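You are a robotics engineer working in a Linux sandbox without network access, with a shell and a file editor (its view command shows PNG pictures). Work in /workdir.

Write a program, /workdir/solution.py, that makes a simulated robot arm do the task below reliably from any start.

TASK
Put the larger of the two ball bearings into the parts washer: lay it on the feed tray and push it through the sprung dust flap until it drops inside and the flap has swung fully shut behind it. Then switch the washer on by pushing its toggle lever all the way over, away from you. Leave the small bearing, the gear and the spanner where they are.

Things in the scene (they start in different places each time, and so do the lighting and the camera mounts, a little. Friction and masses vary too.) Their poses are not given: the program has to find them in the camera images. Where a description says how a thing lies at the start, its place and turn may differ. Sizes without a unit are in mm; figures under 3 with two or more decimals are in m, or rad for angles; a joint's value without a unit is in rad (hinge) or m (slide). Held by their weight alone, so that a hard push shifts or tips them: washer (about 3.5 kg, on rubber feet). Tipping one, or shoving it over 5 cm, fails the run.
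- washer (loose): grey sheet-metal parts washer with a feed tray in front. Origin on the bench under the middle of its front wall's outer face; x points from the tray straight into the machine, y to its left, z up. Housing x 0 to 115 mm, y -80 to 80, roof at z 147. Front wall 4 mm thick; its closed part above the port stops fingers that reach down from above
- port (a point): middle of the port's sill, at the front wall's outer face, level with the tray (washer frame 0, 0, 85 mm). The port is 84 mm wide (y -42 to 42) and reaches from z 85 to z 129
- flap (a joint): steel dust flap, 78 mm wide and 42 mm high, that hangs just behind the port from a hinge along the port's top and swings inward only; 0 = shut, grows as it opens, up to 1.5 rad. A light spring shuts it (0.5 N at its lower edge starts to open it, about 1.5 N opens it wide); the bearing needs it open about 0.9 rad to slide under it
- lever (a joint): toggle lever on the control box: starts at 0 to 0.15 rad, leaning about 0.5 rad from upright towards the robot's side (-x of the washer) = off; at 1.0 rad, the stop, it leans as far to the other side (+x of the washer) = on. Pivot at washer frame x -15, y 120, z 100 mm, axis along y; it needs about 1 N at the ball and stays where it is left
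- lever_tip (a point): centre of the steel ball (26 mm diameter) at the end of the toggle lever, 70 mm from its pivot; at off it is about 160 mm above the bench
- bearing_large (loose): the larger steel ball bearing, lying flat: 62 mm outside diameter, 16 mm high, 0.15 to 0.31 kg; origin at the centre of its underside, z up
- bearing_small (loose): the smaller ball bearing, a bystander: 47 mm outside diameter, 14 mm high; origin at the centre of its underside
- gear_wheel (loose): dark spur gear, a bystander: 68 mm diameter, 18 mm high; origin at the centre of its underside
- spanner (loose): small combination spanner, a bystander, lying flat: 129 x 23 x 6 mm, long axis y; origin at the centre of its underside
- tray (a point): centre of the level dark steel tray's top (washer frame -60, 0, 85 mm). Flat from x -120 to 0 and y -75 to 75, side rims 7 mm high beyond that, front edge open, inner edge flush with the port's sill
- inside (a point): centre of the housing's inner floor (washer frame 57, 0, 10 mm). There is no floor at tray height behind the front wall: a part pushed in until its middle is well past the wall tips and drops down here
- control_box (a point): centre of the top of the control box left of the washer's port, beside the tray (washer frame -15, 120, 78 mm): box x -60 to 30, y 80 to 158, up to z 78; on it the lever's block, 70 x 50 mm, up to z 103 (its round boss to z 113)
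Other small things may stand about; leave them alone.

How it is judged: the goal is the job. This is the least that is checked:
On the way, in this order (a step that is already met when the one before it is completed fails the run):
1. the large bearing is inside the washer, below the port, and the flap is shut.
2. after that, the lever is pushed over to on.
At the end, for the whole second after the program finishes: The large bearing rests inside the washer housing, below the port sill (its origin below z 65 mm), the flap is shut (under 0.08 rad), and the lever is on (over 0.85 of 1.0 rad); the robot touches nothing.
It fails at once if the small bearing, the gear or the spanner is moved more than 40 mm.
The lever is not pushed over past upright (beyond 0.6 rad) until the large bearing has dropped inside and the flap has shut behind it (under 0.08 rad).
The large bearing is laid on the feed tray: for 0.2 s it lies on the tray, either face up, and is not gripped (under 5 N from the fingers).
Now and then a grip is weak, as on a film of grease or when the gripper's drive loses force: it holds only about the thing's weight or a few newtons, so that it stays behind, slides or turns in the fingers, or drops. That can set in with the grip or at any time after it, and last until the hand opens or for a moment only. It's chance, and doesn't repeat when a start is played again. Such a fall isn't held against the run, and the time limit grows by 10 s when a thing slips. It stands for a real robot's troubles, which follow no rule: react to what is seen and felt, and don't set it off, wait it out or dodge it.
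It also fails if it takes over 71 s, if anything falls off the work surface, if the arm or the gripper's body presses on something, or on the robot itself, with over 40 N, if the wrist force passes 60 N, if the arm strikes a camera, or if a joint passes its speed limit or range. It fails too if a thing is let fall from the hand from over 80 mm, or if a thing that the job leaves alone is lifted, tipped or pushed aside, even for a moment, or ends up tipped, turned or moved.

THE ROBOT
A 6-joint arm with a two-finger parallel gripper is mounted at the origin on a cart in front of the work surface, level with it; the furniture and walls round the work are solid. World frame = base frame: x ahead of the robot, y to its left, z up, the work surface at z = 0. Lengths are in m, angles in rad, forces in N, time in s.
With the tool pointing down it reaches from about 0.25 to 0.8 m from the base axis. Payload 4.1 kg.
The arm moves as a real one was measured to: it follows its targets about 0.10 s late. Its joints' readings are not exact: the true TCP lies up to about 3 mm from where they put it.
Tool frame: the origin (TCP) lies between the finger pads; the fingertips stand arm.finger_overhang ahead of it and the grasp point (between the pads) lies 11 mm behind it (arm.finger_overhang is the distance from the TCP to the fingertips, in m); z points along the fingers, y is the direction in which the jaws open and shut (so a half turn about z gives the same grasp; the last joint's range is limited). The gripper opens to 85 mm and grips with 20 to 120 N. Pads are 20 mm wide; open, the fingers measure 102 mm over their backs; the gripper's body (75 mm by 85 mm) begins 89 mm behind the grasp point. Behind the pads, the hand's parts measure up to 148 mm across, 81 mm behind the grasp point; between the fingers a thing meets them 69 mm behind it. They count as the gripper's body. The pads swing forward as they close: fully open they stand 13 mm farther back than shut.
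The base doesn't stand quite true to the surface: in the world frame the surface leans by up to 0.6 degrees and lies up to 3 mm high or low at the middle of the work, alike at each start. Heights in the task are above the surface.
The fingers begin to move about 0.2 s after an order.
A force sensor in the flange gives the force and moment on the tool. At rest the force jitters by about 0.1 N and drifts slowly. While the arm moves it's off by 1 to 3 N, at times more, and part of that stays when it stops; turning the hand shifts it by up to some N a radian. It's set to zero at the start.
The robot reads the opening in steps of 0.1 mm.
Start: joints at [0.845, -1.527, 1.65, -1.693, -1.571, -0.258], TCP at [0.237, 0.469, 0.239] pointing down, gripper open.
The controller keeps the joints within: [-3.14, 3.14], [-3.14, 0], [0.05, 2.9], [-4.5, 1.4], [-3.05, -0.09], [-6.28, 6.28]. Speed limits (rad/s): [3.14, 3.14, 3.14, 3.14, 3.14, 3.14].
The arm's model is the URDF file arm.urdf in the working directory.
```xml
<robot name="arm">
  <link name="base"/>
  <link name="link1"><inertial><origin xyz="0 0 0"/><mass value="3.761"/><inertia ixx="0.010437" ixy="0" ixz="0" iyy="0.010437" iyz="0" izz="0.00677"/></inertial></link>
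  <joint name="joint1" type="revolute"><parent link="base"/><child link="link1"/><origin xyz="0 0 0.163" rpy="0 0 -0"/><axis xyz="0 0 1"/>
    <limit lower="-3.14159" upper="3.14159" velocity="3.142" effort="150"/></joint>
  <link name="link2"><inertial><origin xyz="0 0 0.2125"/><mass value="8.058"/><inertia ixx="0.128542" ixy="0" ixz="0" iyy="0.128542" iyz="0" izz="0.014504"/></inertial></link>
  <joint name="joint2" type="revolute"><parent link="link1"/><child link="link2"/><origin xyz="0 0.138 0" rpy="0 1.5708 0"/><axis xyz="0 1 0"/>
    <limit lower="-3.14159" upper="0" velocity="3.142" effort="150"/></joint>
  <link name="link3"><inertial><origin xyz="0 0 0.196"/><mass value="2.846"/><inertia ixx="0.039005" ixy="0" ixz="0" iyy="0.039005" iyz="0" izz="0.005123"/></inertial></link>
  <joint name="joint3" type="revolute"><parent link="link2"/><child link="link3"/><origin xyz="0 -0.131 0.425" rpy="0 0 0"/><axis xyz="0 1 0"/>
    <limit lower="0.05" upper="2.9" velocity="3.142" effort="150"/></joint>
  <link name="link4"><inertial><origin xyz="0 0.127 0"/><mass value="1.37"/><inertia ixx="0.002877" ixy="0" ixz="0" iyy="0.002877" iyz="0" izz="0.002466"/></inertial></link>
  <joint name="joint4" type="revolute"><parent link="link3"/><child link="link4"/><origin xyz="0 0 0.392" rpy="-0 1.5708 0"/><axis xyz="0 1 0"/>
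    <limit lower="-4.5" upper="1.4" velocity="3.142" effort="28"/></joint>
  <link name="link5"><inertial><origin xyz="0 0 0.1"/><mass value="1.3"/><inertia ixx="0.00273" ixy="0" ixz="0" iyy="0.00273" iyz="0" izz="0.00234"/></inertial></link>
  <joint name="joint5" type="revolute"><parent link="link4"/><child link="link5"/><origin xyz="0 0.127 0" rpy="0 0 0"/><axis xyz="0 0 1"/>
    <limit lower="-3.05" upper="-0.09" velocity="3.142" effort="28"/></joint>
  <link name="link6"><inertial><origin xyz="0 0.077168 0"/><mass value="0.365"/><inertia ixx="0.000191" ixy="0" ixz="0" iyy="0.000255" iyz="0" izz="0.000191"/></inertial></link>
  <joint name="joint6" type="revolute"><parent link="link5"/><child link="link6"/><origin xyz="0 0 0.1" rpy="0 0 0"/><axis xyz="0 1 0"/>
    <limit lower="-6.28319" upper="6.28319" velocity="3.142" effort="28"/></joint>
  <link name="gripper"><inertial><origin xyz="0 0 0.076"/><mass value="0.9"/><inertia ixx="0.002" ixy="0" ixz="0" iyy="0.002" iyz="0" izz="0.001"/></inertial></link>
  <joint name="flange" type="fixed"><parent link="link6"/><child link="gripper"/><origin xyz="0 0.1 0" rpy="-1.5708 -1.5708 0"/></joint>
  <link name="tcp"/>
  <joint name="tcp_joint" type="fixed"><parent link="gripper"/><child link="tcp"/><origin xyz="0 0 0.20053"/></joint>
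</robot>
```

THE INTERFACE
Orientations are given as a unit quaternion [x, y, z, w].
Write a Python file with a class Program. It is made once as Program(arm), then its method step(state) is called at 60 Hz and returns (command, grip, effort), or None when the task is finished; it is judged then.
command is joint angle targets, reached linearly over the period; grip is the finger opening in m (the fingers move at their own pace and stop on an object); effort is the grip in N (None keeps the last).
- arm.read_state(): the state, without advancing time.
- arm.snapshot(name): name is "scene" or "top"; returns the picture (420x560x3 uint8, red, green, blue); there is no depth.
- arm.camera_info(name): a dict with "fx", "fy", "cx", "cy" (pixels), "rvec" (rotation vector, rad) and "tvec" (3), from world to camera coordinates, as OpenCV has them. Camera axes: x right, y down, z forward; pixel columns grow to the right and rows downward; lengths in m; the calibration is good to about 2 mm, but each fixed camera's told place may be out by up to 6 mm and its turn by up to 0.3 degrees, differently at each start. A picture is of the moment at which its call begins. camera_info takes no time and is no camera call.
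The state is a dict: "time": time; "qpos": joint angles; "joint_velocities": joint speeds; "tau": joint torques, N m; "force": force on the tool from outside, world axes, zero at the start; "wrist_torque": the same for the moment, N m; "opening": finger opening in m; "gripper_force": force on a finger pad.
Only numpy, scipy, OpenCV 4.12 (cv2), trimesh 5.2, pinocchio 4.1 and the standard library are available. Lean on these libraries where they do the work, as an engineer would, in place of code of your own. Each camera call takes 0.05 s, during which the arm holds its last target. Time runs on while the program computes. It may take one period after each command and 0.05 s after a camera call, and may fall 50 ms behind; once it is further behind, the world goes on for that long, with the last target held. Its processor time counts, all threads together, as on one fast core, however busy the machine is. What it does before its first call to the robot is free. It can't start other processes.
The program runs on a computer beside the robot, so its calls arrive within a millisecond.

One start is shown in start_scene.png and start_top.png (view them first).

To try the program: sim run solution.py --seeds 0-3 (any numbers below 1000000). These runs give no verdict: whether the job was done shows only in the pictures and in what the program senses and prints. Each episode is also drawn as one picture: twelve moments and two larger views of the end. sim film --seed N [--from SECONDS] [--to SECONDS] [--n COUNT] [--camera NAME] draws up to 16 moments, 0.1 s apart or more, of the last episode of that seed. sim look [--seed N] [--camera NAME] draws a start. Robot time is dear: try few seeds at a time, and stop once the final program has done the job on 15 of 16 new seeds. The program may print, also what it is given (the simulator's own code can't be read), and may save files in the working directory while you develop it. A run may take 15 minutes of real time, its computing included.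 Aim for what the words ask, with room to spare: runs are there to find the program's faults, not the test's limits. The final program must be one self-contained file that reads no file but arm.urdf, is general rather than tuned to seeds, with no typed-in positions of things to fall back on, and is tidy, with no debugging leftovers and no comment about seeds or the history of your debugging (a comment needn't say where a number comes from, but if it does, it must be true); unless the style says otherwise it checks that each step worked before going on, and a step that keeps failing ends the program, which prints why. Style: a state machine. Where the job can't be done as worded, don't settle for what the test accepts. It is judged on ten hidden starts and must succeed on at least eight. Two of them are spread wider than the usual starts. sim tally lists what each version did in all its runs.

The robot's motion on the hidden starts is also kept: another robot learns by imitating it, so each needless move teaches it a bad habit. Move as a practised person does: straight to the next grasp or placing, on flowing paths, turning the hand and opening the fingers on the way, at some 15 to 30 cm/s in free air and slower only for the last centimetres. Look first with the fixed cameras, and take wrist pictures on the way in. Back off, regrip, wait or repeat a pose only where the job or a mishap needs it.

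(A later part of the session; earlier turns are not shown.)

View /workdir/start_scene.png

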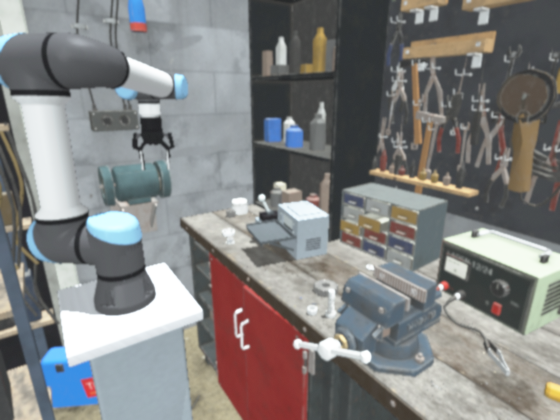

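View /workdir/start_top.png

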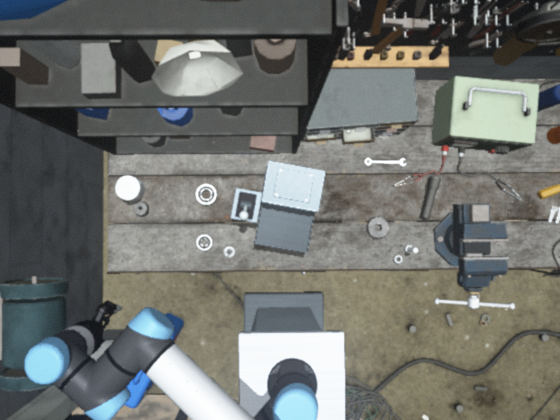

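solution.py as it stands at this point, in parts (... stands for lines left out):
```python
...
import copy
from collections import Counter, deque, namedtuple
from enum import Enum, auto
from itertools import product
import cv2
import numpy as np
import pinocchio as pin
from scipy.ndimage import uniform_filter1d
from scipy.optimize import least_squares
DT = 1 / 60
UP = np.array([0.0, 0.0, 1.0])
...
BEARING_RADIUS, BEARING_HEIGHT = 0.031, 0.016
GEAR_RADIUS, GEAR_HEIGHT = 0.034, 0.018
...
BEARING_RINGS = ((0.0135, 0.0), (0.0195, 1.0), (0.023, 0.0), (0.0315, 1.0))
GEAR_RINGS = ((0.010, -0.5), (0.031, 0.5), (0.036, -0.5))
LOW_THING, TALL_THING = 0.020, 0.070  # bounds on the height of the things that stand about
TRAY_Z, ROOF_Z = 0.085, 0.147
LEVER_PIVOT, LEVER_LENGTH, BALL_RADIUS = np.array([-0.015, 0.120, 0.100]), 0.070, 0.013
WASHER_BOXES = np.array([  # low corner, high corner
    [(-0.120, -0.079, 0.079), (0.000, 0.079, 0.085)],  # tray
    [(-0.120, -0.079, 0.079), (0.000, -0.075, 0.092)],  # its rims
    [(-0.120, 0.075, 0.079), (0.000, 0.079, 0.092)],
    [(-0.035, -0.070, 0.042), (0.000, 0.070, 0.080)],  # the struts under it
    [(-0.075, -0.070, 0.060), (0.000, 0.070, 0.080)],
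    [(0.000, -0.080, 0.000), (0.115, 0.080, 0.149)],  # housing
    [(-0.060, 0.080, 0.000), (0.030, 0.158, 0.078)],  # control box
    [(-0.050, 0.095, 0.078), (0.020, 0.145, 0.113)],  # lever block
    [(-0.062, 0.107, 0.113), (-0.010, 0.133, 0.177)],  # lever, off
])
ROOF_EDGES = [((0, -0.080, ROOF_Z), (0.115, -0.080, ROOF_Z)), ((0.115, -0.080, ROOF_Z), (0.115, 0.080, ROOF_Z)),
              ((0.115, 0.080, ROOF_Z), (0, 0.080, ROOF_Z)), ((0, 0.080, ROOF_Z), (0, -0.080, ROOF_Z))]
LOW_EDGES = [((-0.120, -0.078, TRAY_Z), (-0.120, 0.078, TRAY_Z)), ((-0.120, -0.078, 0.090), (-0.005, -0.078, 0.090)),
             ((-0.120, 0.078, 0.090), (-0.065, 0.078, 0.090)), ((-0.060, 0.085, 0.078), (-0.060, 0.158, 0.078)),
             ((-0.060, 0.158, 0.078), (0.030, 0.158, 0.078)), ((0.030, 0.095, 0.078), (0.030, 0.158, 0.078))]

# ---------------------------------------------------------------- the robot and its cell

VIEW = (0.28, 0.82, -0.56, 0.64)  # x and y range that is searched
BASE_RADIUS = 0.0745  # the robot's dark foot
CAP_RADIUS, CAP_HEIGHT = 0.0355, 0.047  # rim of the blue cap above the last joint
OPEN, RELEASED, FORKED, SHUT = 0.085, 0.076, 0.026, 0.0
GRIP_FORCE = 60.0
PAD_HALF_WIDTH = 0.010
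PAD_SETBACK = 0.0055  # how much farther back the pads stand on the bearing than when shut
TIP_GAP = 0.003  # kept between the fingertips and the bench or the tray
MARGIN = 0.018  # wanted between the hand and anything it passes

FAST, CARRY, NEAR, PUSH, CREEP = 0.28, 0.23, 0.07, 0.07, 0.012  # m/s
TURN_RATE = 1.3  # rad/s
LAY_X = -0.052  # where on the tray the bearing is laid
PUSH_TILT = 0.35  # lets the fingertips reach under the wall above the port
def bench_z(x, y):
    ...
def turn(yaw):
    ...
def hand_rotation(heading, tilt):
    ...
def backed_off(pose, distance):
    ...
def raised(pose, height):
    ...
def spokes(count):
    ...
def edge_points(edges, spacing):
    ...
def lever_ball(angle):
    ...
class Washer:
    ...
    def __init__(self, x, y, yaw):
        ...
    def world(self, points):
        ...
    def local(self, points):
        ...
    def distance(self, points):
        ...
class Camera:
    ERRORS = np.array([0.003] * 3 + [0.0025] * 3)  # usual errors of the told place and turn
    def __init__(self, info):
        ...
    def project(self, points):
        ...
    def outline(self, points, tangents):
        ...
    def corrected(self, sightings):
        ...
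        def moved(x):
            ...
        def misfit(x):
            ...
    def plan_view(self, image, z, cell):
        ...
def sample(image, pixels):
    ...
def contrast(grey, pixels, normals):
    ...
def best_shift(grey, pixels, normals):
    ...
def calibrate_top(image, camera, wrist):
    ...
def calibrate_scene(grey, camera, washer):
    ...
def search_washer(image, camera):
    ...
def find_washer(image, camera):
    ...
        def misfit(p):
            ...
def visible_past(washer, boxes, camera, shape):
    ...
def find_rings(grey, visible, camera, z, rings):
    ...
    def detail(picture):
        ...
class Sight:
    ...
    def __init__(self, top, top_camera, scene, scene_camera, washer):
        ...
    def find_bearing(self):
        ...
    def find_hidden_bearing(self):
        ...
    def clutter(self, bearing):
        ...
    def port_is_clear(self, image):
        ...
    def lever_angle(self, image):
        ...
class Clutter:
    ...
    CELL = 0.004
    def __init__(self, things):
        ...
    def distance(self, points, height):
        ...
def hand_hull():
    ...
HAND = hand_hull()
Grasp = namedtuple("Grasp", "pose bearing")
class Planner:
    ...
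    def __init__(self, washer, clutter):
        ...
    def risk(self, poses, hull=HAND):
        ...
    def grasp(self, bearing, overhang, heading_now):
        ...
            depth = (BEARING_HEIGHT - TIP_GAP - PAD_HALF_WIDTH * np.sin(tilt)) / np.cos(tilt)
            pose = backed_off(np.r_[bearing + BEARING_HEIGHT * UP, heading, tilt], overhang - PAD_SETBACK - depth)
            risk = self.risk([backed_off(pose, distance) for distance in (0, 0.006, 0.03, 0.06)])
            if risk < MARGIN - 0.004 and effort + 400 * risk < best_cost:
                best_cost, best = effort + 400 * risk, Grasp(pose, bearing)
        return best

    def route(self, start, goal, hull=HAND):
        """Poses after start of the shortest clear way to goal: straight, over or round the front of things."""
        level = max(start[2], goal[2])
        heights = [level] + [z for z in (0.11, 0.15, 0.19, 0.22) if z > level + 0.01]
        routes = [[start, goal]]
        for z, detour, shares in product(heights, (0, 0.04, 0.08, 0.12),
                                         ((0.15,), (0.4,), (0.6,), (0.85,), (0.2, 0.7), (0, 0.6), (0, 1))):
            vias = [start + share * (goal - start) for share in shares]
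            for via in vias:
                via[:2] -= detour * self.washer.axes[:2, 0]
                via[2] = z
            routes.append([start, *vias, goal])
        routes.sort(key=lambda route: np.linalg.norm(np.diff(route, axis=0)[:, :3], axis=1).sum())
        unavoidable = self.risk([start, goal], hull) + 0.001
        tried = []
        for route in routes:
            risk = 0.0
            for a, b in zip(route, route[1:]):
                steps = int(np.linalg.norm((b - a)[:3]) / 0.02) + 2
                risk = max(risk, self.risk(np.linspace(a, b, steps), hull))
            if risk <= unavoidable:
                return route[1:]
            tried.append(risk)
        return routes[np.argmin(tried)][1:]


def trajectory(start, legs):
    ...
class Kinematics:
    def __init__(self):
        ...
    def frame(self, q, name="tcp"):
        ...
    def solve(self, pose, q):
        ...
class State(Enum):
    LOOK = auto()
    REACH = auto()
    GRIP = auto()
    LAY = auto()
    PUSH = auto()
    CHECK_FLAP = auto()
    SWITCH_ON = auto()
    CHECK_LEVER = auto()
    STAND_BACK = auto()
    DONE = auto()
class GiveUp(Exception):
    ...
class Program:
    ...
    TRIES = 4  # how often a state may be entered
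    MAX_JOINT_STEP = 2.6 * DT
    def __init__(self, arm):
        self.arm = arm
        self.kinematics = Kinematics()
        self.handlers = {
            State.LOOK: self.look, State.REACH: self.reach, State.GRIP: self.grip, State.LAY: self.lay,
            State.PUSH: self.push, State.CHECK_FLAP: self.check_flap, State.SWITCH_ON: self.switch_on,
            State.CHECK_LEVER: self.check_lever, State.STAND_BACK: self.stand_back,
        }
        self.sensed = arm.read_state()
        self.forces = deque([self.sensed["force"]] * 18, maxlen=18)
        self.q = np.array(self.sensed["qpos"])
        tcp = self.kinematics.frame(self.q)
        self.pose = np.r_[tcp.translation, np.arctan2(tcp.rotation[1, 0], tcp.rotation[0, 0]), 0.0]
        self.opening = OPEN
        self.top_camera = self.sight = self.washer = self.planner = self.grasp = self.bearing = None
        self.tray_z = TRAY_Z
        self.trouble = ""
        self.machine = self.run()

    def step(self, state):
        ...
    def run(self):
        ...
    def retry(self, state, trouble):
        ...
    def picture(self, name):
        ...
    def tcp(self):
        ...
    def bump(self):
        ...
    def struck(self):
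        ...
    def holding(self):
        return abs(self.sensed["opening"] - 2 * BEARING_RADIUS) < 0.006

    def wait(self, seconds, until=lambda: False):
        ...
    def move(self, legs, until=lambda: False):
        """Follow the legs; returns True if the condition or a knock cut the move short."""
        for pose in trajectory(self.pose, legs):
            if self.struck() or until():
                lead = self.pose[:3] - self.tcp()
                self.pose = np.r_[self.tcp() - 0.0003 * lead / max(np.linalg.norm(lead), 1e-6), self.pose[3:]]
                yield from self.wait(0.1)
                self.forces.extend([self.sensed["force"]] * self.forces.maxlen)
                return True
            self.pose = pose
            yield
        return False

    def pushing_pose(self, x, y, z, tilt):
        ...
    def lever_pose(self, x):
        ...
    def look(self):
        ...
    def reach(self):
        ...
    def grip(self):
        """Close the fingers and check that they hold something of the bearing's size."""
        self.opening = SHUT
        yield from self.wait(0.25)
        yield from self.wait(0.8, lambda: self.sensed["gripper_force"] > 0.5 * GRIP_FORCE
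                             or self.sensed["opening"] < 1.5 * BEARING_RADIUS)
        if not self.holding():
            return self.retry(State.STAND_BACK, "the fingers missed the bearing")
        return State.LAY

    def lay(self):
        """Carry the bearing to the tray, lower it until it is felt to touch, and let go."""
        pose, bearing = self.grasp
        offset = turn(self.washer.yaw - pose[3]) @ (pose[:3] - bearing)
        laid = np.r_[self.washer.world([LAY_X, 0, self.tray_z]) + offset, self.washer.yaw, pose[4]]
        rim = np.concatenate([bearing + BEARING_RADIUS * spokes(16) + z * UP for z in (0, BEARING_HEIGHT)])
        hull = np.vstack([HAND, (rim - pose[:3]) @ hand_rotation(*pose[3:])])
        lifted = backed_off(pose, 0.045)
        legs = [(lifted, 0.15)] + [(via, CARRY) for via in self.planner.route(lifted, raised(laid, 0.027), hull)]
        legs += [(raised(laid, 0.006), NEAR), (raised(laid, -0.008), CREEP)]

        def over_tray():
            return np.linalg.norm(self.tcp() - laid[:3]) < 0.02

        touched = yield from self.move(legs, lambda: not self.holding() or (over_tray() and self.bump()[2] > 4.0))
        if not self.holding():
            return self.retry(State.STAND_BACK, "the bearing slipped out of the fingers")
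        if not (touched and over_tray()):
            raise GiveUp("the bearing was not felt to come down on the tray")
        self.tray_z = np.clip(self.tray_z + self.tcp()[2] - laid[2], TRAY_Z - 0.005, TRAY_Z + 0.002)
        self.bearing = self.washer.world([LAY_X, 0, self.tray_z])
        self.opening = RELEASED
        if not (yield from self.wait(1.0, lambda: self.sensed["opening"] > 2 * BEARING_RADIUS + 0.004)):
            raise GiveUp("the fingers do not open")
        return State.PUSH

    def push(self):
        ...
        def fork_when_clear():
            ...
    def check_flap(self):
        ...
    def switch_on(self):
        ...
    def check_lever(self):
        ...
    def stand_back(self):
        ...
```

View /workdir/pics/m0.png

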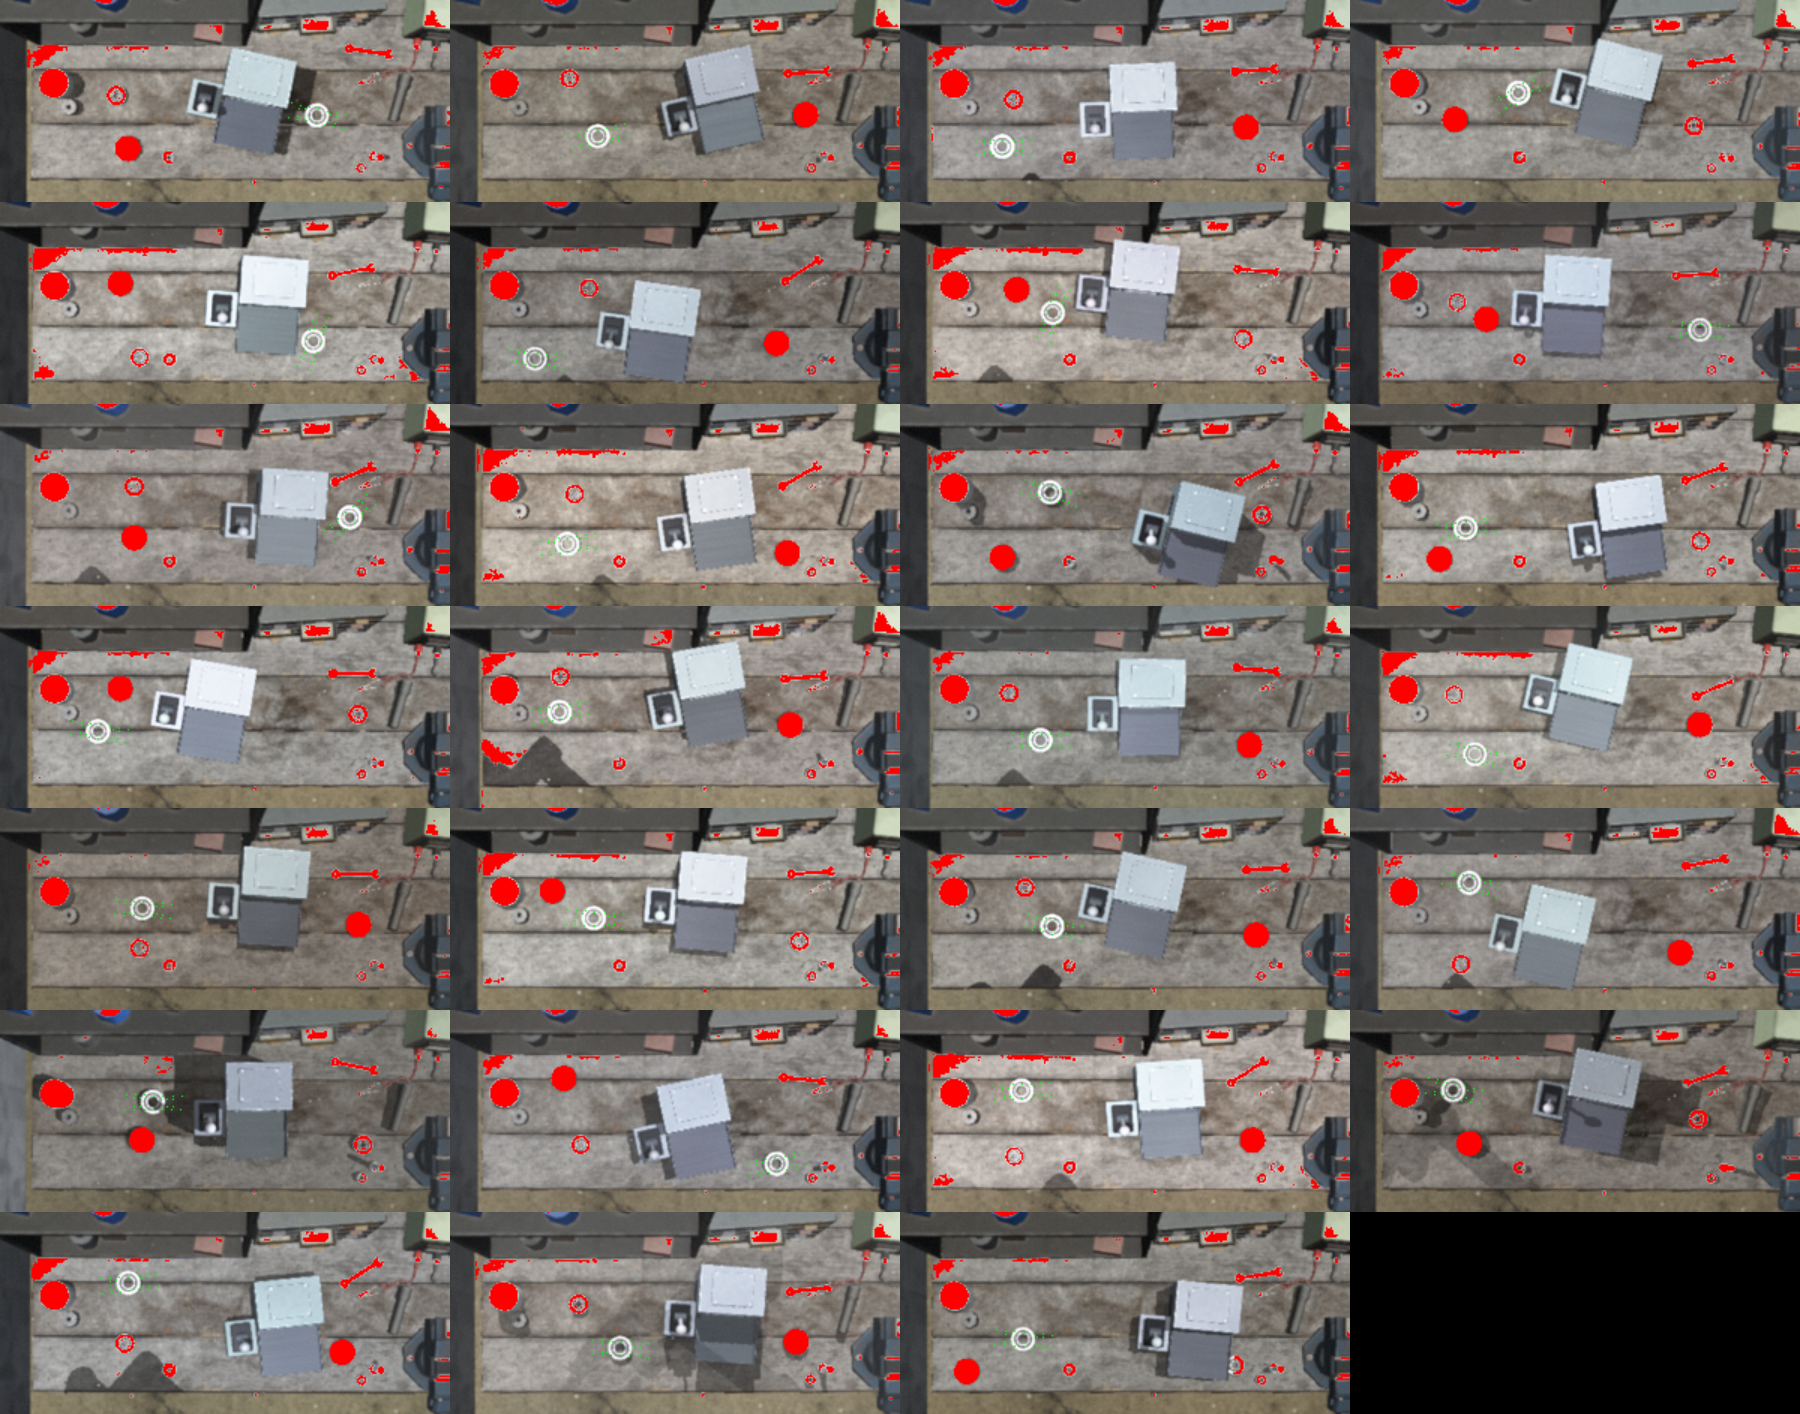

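```bash
cd /workdir; cat > wrap.txt <<'E'

import pickle as _pk, os as _os, time as _tm
_P=Program
class _Arm:
    def __init__(s,a,p): s.a=a;s.p=p;s.finger_overhang=a.finger_overhang
    def read_state(s): return s.a.read_state()
    def camera_info(s,n): return s.a.camera_info(n)
    def snapshot(s,n):
        i=s.a.snapshot(n);s.p.pics.append((s.p.sensed['time'],s.p.name,n,i,s.a.camera_info(n),s.p.sensed['qpos']));return i
class Program(_P):
    def __init__(s,arm):
        s.pics=[];s.log=[];s.name='';s.seq=[];s.slow=[]
        super().__init__(_Arm(arm,s))
        for k,h in list(s.handlers.items()): s.handlers[k]=s.wrap(k,h)
    def wrap(s,k,h):
        def g():
            s.name=k.name;s.seq.append(f"{k.name}@{s.sensed['time']:.1f}")
            r=yield from h()
            if k.name=='LOOK': print('washer',s.washer.origin.round(3),round(s.washer.yaw,2),'bearing',s.washer.local(s.bearing).round(3),'grasp',s.grasp and (s.grasp.pose[3:]-[s.washer.yaw,0]).round(2))
            if k.name=='LAY': print('tray_z',round(s.tray_z*1e3,1))
            if k.name=='SWITCH_ON': print('lever stop at',round((s.washer.local(s.tcp())[0]+.023-lever_ball(1)[0])*1e3,1))
            if k.name=='CHECK_LEVER': print('lever seen',s.sight.lever_angle(s.pics[-1][3].astype(np.float32)))
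            return r
        return g
    def step(s,st):
        t=_tm.process_time();r=super().step(st);t=_tm.process_time()-t
        if t>.05:s.slow.append((s.name,round(t,2)))
        s.log.append((s.name,np.r_[st['time'],s.pose,s.tcp(),st['force'],st['opening'],st['gripper_force'],s.opening,st['qpos']]))
        if r is None:
            f=f'data/run_{int(_tm.time())%100000}_{_os.getpid()}.pkl';print(' '.join(s.seq),s.slow,f)
            _pk.dump((s.log,s.pics,s.washer and np.r_[s.washer.origin[:2],s.washer.yaw]),open(f,'wb'))
        return r
E
cat solution.py wrap.txt > dev.py; sim run dev.py --seeds 0,2; ls looks | wc -l
```

```text
seed 0: ran (4.61 s, 0.17 s of it while the program computed)
  peaks (forces smoothed over 0.04 s; joint_speed as a share of its limit): {'wrist_N': 17.23, 'joint_speed': 0.16}
  printed:
    washer [ 0.561 -0.064 -0.002] -0.25 bearing [-0.053  0.247  0.001] grasp [0.79 0.  ]
    Stopped: the bearing was not felt to come down on the tray.
    LOOK@0.0 REACH@0.0 GRIP@2.8 LAY@3.1 [('REACH', 0.24), ('LAY', 0.15)] data/run_15925_2472.pkl
seed 2: ran (6.22 s, 0.23 s of it while the program computed)
  peaks (forces smoothed over 0.04 s; joint_speed as a share of its limit): {'wrist_N': 19.26, 'joint_speed': 0.23}
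  printed:
    washer [ 0.54  -0.032 -0.002] -0.21 bearing [ 0.009 -0.177 -0.001] grasp [0. 0.]
    Stopped: the bearing was not felt to come down on the tray.
    LOOK@0.0 REACH@0.0 GRIP@4.4 LAY@4.8 [('REACH', 0.37), ('LAY', 0.05)] data/run_15925_2473.pkl
seed 0 drawn, picture: /workdir/pics/film_31_0.png
seed 2 drawn, picture: /workdir/pics/film_31_2.png
2 run
56
```

```bash
cd /workdir; cat > show.py <<'E'
import pickle,sys,numpy as np
from solution import Washer
np.set_printoptions(suppress=True,precision=1,linewidth=200,floatmode='fixed')
L,P,w=pickle.load(open(sys.argv[1],'rb'));W=Washer(*w);a,b,k=float(sys.argv[2]),float(sys.argv[3]),int(sys.argv[4])
for n,r in [x for x in L if a<=x[1][0]<=b][::k]:print(n,f'{r[0]:.2f}',W.local(r[1:4])*1e3,W.local(r[6:9])*1e3,'F',r[9:12]@W.axes,f'op {r[12]*1e3:.1f} gf {r[13]:.1f} cmd {r[14]*1e3:.0f}')
E
python show.py data/run_15925_2472.pkl 2.6 5 2; python show.py data/run_15925_2473.pkl 5.6 7 2
```

View /workdir/pics/film_31_2.png

```text
REACH 2.60 [-53.0 246.9   7.8] [-53.1 246.9  12.0] F [ 3.1 -0.7 -0.3] op 85.0 gf 0.0 cmd 85
REACH 2.63 [-53.0 246.9   7.3] [-53.1 246.9  10.4] F [ 3.1 -0.6 -0.2] op 85.0 gf 0.0 cmd 85
REACH 2.67 [-53.0 246.9   7.0] [-53.1 246.9   9.2] F [ 3.0 -0.6 -0.4] op 85.0 gf 0.0 cmd 85
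REACH 2.70 [-53.0 246.9   6.8] [-53.1 246.9   8.2] F [ 3.0 -0.4 -0.7] op 85.0 gf 0.0 cmd 85
REACH 2.73 [-53.0 246.9   6.8] [-53.1 246.9   7.6] F [ 3.0 -0.6 -0.7] op 85.0 gf 0.0 cmd 85
GRIP 2.77 [-53.0 246.9   6.8] [-53.1 246.9   7.2] F [ 3.2 -0.2 -0.5] op 85.0 gf 0.0 cmd 0
GRIP 2.80 [-53.0 246.9   6.8] [-53.1 246.9   6.9] F [ 3.3 -0.7 -0.3] op 85.0 gf 0.0 cmd 0
GRIP 2.83 [-53.0 246.9   6.8] [-53.1 246.9   6.8] F [ 3.2 -0.7 -0.0] op 85.0 gf 0.0 cmd 0
GRIP 2.87 [-53.0 246.9   6.8] [-53.0 246.9   6.8] F [ 2.8 -0.9  0.1] op 85.0 gf 0.0 cmd 0
GRIP 2.90 [-53.0 246.9   6.8] [-53.0 246.9   6.8] F [ 3.3 -0.8 -0.0] op 85.0 gf 0.0 cmd 0
GRIP 2.93 [-53.0 246.9   6.8] [-53.0 246.9   6.8] F [ 3.2 -0.8 -0.1] op 85.0 gf 0.0 cmd 0
GRIP 2.97 [-53.0 246.9   6.8] [-53.0 246.9   6.8] F [ 3.0 -0.7  0.2] op 83.6 gf 0.0 cmd 0
GRIP 3.00 [-53.0 246.9   6.8] [-53.0 246.9   6.8] F [ 3.3 -1.1 -0.3] op 79.1 gf 0.0 cmd 0
GRIP 3.03 [-53.0 246.9   6.8] [-53.0 246.9   6.8] F [ 3.2 -0.9 -0.6] op 74.1 gf 0.0 cmd 0
GRIP 3.07 [-53.0 246.9   6.8] [-53.0 246.9   6.8] F [ 3.0 -0.8 -0.1] op 69.1 gf 0.0 cmd 0
GRIP 3.10 [-53.0 246.9   6.8] [-53.0 246.9   6.8] F [ 3.1 -0.5 -0.2] op 64.1 gf 0.0 cmd 0
GRIP 3.13 [-53.0 246.9   6.8] [-53.0 247.0   6.8] F [-5.2 -3.6 28.6] op 59.3 gf 20.3 cmd 0
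LAY 3.23 [-52.6 247.1   7.5] [-52.3 247.2   7.9] F [ 1.5 -1.4 13.4] op 56.3 gf 62.7 cmd 0
LAY 3.26 [-52.6 247.1   7.5] [-52.3 247.2   7.9] F [ 2.0 -0.9  9.3] op 56.3 gf 62.4 cmd 0
LAY 3.29 [-52.6 247.1   7.5] [-52.3 247.3   8.0] F [ 2.2 -0.7  6.1] op 56.3 gf 62.1 cmd 0
```

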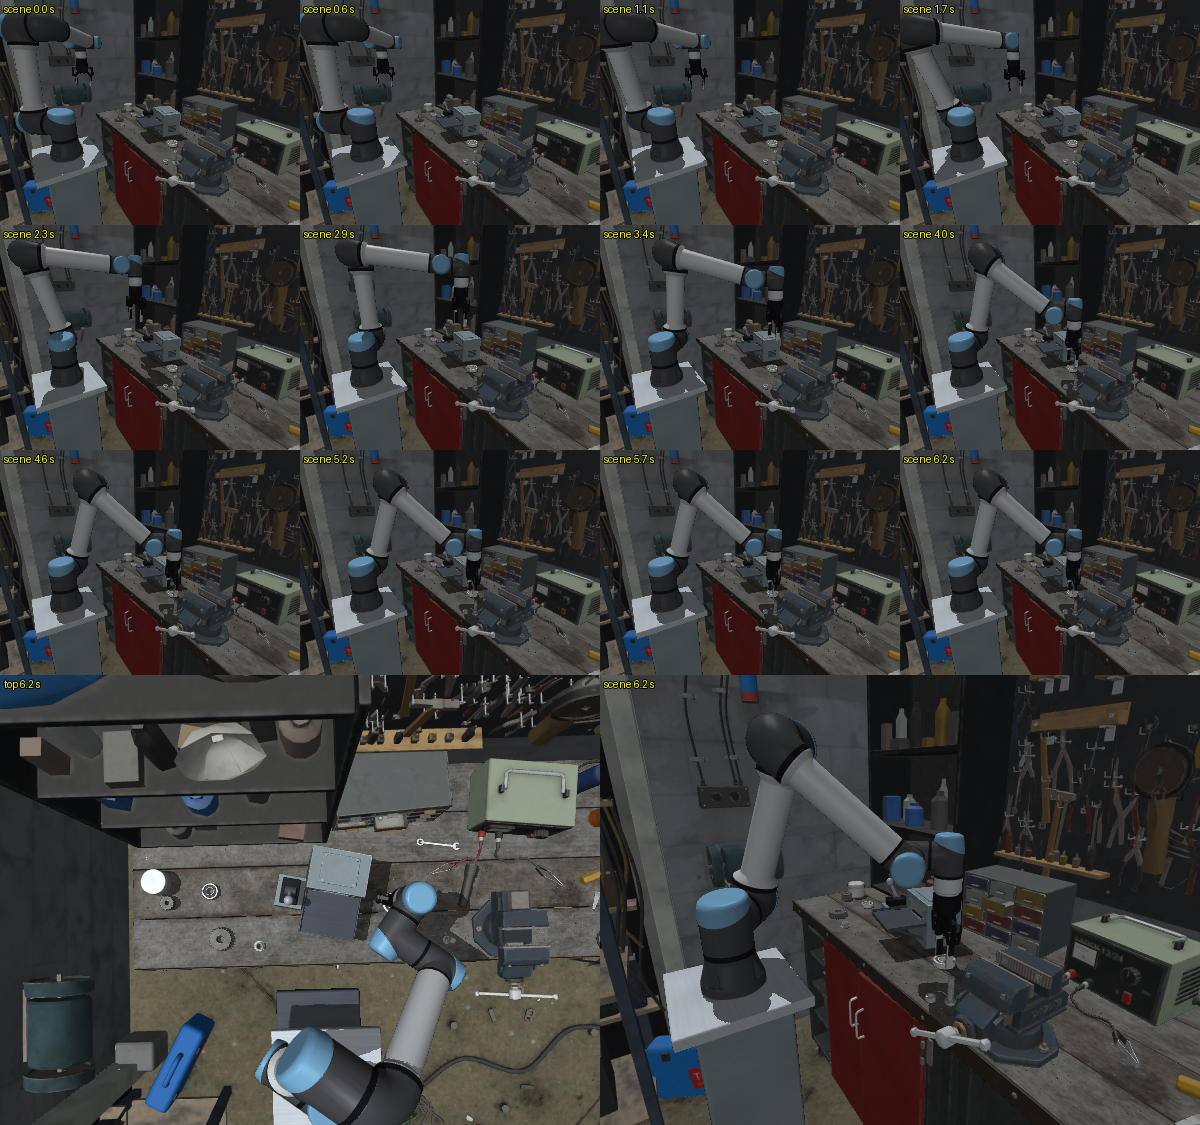

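```bash
cd /workdir; python - <<'E'
s=open('solution.py').read()
def rep(a,b):
    global s
    assert s.count(a)==1,a
    s=s.replace(a,b)
rep("GRIP_FORCE = 60.0","GRIP_FORCE = 35.0")
rep("""        return abs(self.sensed["opening"] - 2 * BEARING_RADIUS) < 0.006
""","""        \"\"\"Whether the opening fits the bearing; under load it reads a few mm less.\"\"\"
        return -0.010 < self.sensed["opening"] - 2 * BEARING_RADIUS < 0.004

    def settle(self):
        \"\"\"Let a contact's jolt die down, and feel later bumps against the force that is left.\"\"\"
        yield from self.wait(0.1)
        self.forces.extend([self.sensed["force"]] * self.forces.maxlen)
""")
rep("""                yield from self.wait(0.1)
                self.forces.extend([self.sensed["force"]] * self.forces.maxlen)
                return True""","""                yield from self.settle()
                return True""")
rep("> 10.0","> 12.0")
rep("""        yield from self.wait(0.25)
        yield from self.wait(0.8, lambda: self.sensed["gripper_force"] > 0.5 * GRIP_FORCE
                             or self.sensed["opening"] < 1.5 * BEARING_RADIUS)
""","""        yield
        self.laid, self.carry = self.planner.carry(self.grasp, self.washer.world([LAY_X, 0, self.tray_z]))
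        yield from self.wait(0.7, lambda: self.sensed["gripper_force"] > 0.5 * GRIP_FORCE
                             or self.sensed["opening"] < 1.5 * BEARING_RADIUS)
        yield from self.settle()
""")
a=s.index("        pose, bearing = self.grasp\n");b=s.index("        legs += [(raised(laid, 0.006)")
s=s[:a]+"""        laid = self.laid
        legs = [(self.carry[0], 0.15)] + [(via, CARRY) for via in self.carry[1:]]
"""+s[b:]
rep("""    def route(self, start""","""    def carry(self, grasp, place):
        \"\"\"The pose that lays the grasped bearing at this place, and the way to just above it.\"\"\"
        pose, bearing = grasp
        laid = np.r_[place + turn(self.washer.yaw - pose[3]) @ (pose[:3] - bearing), self.washer.yaw, pose[4]]
        rim = np.concatenate([bearing + BEARING_RADIUS * spokes(16) + z * UP for z in (0, BEARING_HEIGHT)])
        hull = np.vstack([HAND, (rim - pose[:3]) @ hand_rotation(*pose[3:])])
        lifted = backed_off(pose, 0.045)
        return laid, [lifted, *self.route(lifted, raised(laid, 0.027), hull)]

    def route(self, start""")
rep("""        heights = [level] + [z for z in (0.11, 0.15, 0.19, 0.22) if z > level + 0.01]""","""        heights = [level] + [z for z in (0.15, 0.18, 0.21) if z > goal[2]]""")
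rep("self.grasp = self.bearing = None\n","self.grasp = self.bearing = None\n        self.laid = self.carry = None\n")
open('solution.py','w').write(s)
E
cat solution.py wrap.txt > dev.py; sim run dev.py --seeds 0,2
```

```text
seed 0: ran (4.83 s, 0.27 s of it while the program computed)
  peaks (forces smoothed over 0.04 s; joint_speed as a share of its limit): {'wrist_N': 11.98, 'joint_speed': 0.16}
  printed:
    washer [ 0.561 -0.064 -0.002] -0.25 bearing [-0.053  0.247  0.001] grasp [0.79 0.  ]
    Stopped: the bearing was not felt to come down on the tray.
    LOOK@0.0 REACH@0.0 GRIP@2.8 LAY@3.3 [('REACH', 0.29), ('GRIP', 0.27)] data/run_15977_2730.pkl
seed 2: ran (6.83 s, 0.58 s of it while the program computed)
  peaks (forces smoothed over 0.04 s; joint_speed as a share of its limit): {'wrist_N': 12.52, 'joint_speed': 0.23}
  printed:
    washer [ 0.54  -0.032 -0.002] -0.21 bearing [ 0.009 -0.177 -0.001] grasp [0. 0.]
    Stopped: the bearing was not felt to come down on the tray.
    LOOK@0.0 REACH@0.0 GRIP@4.8 LAY@5.3 [('REACH', 0.72), ('GRIP', 0.05)] data/run_15979_2731.pkl
seed 0 drawn, picture: /workdir/pics/film_33_0.png
seed 2 drawn, picture: /workdir/pics/film_33_2.png
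2 run
```

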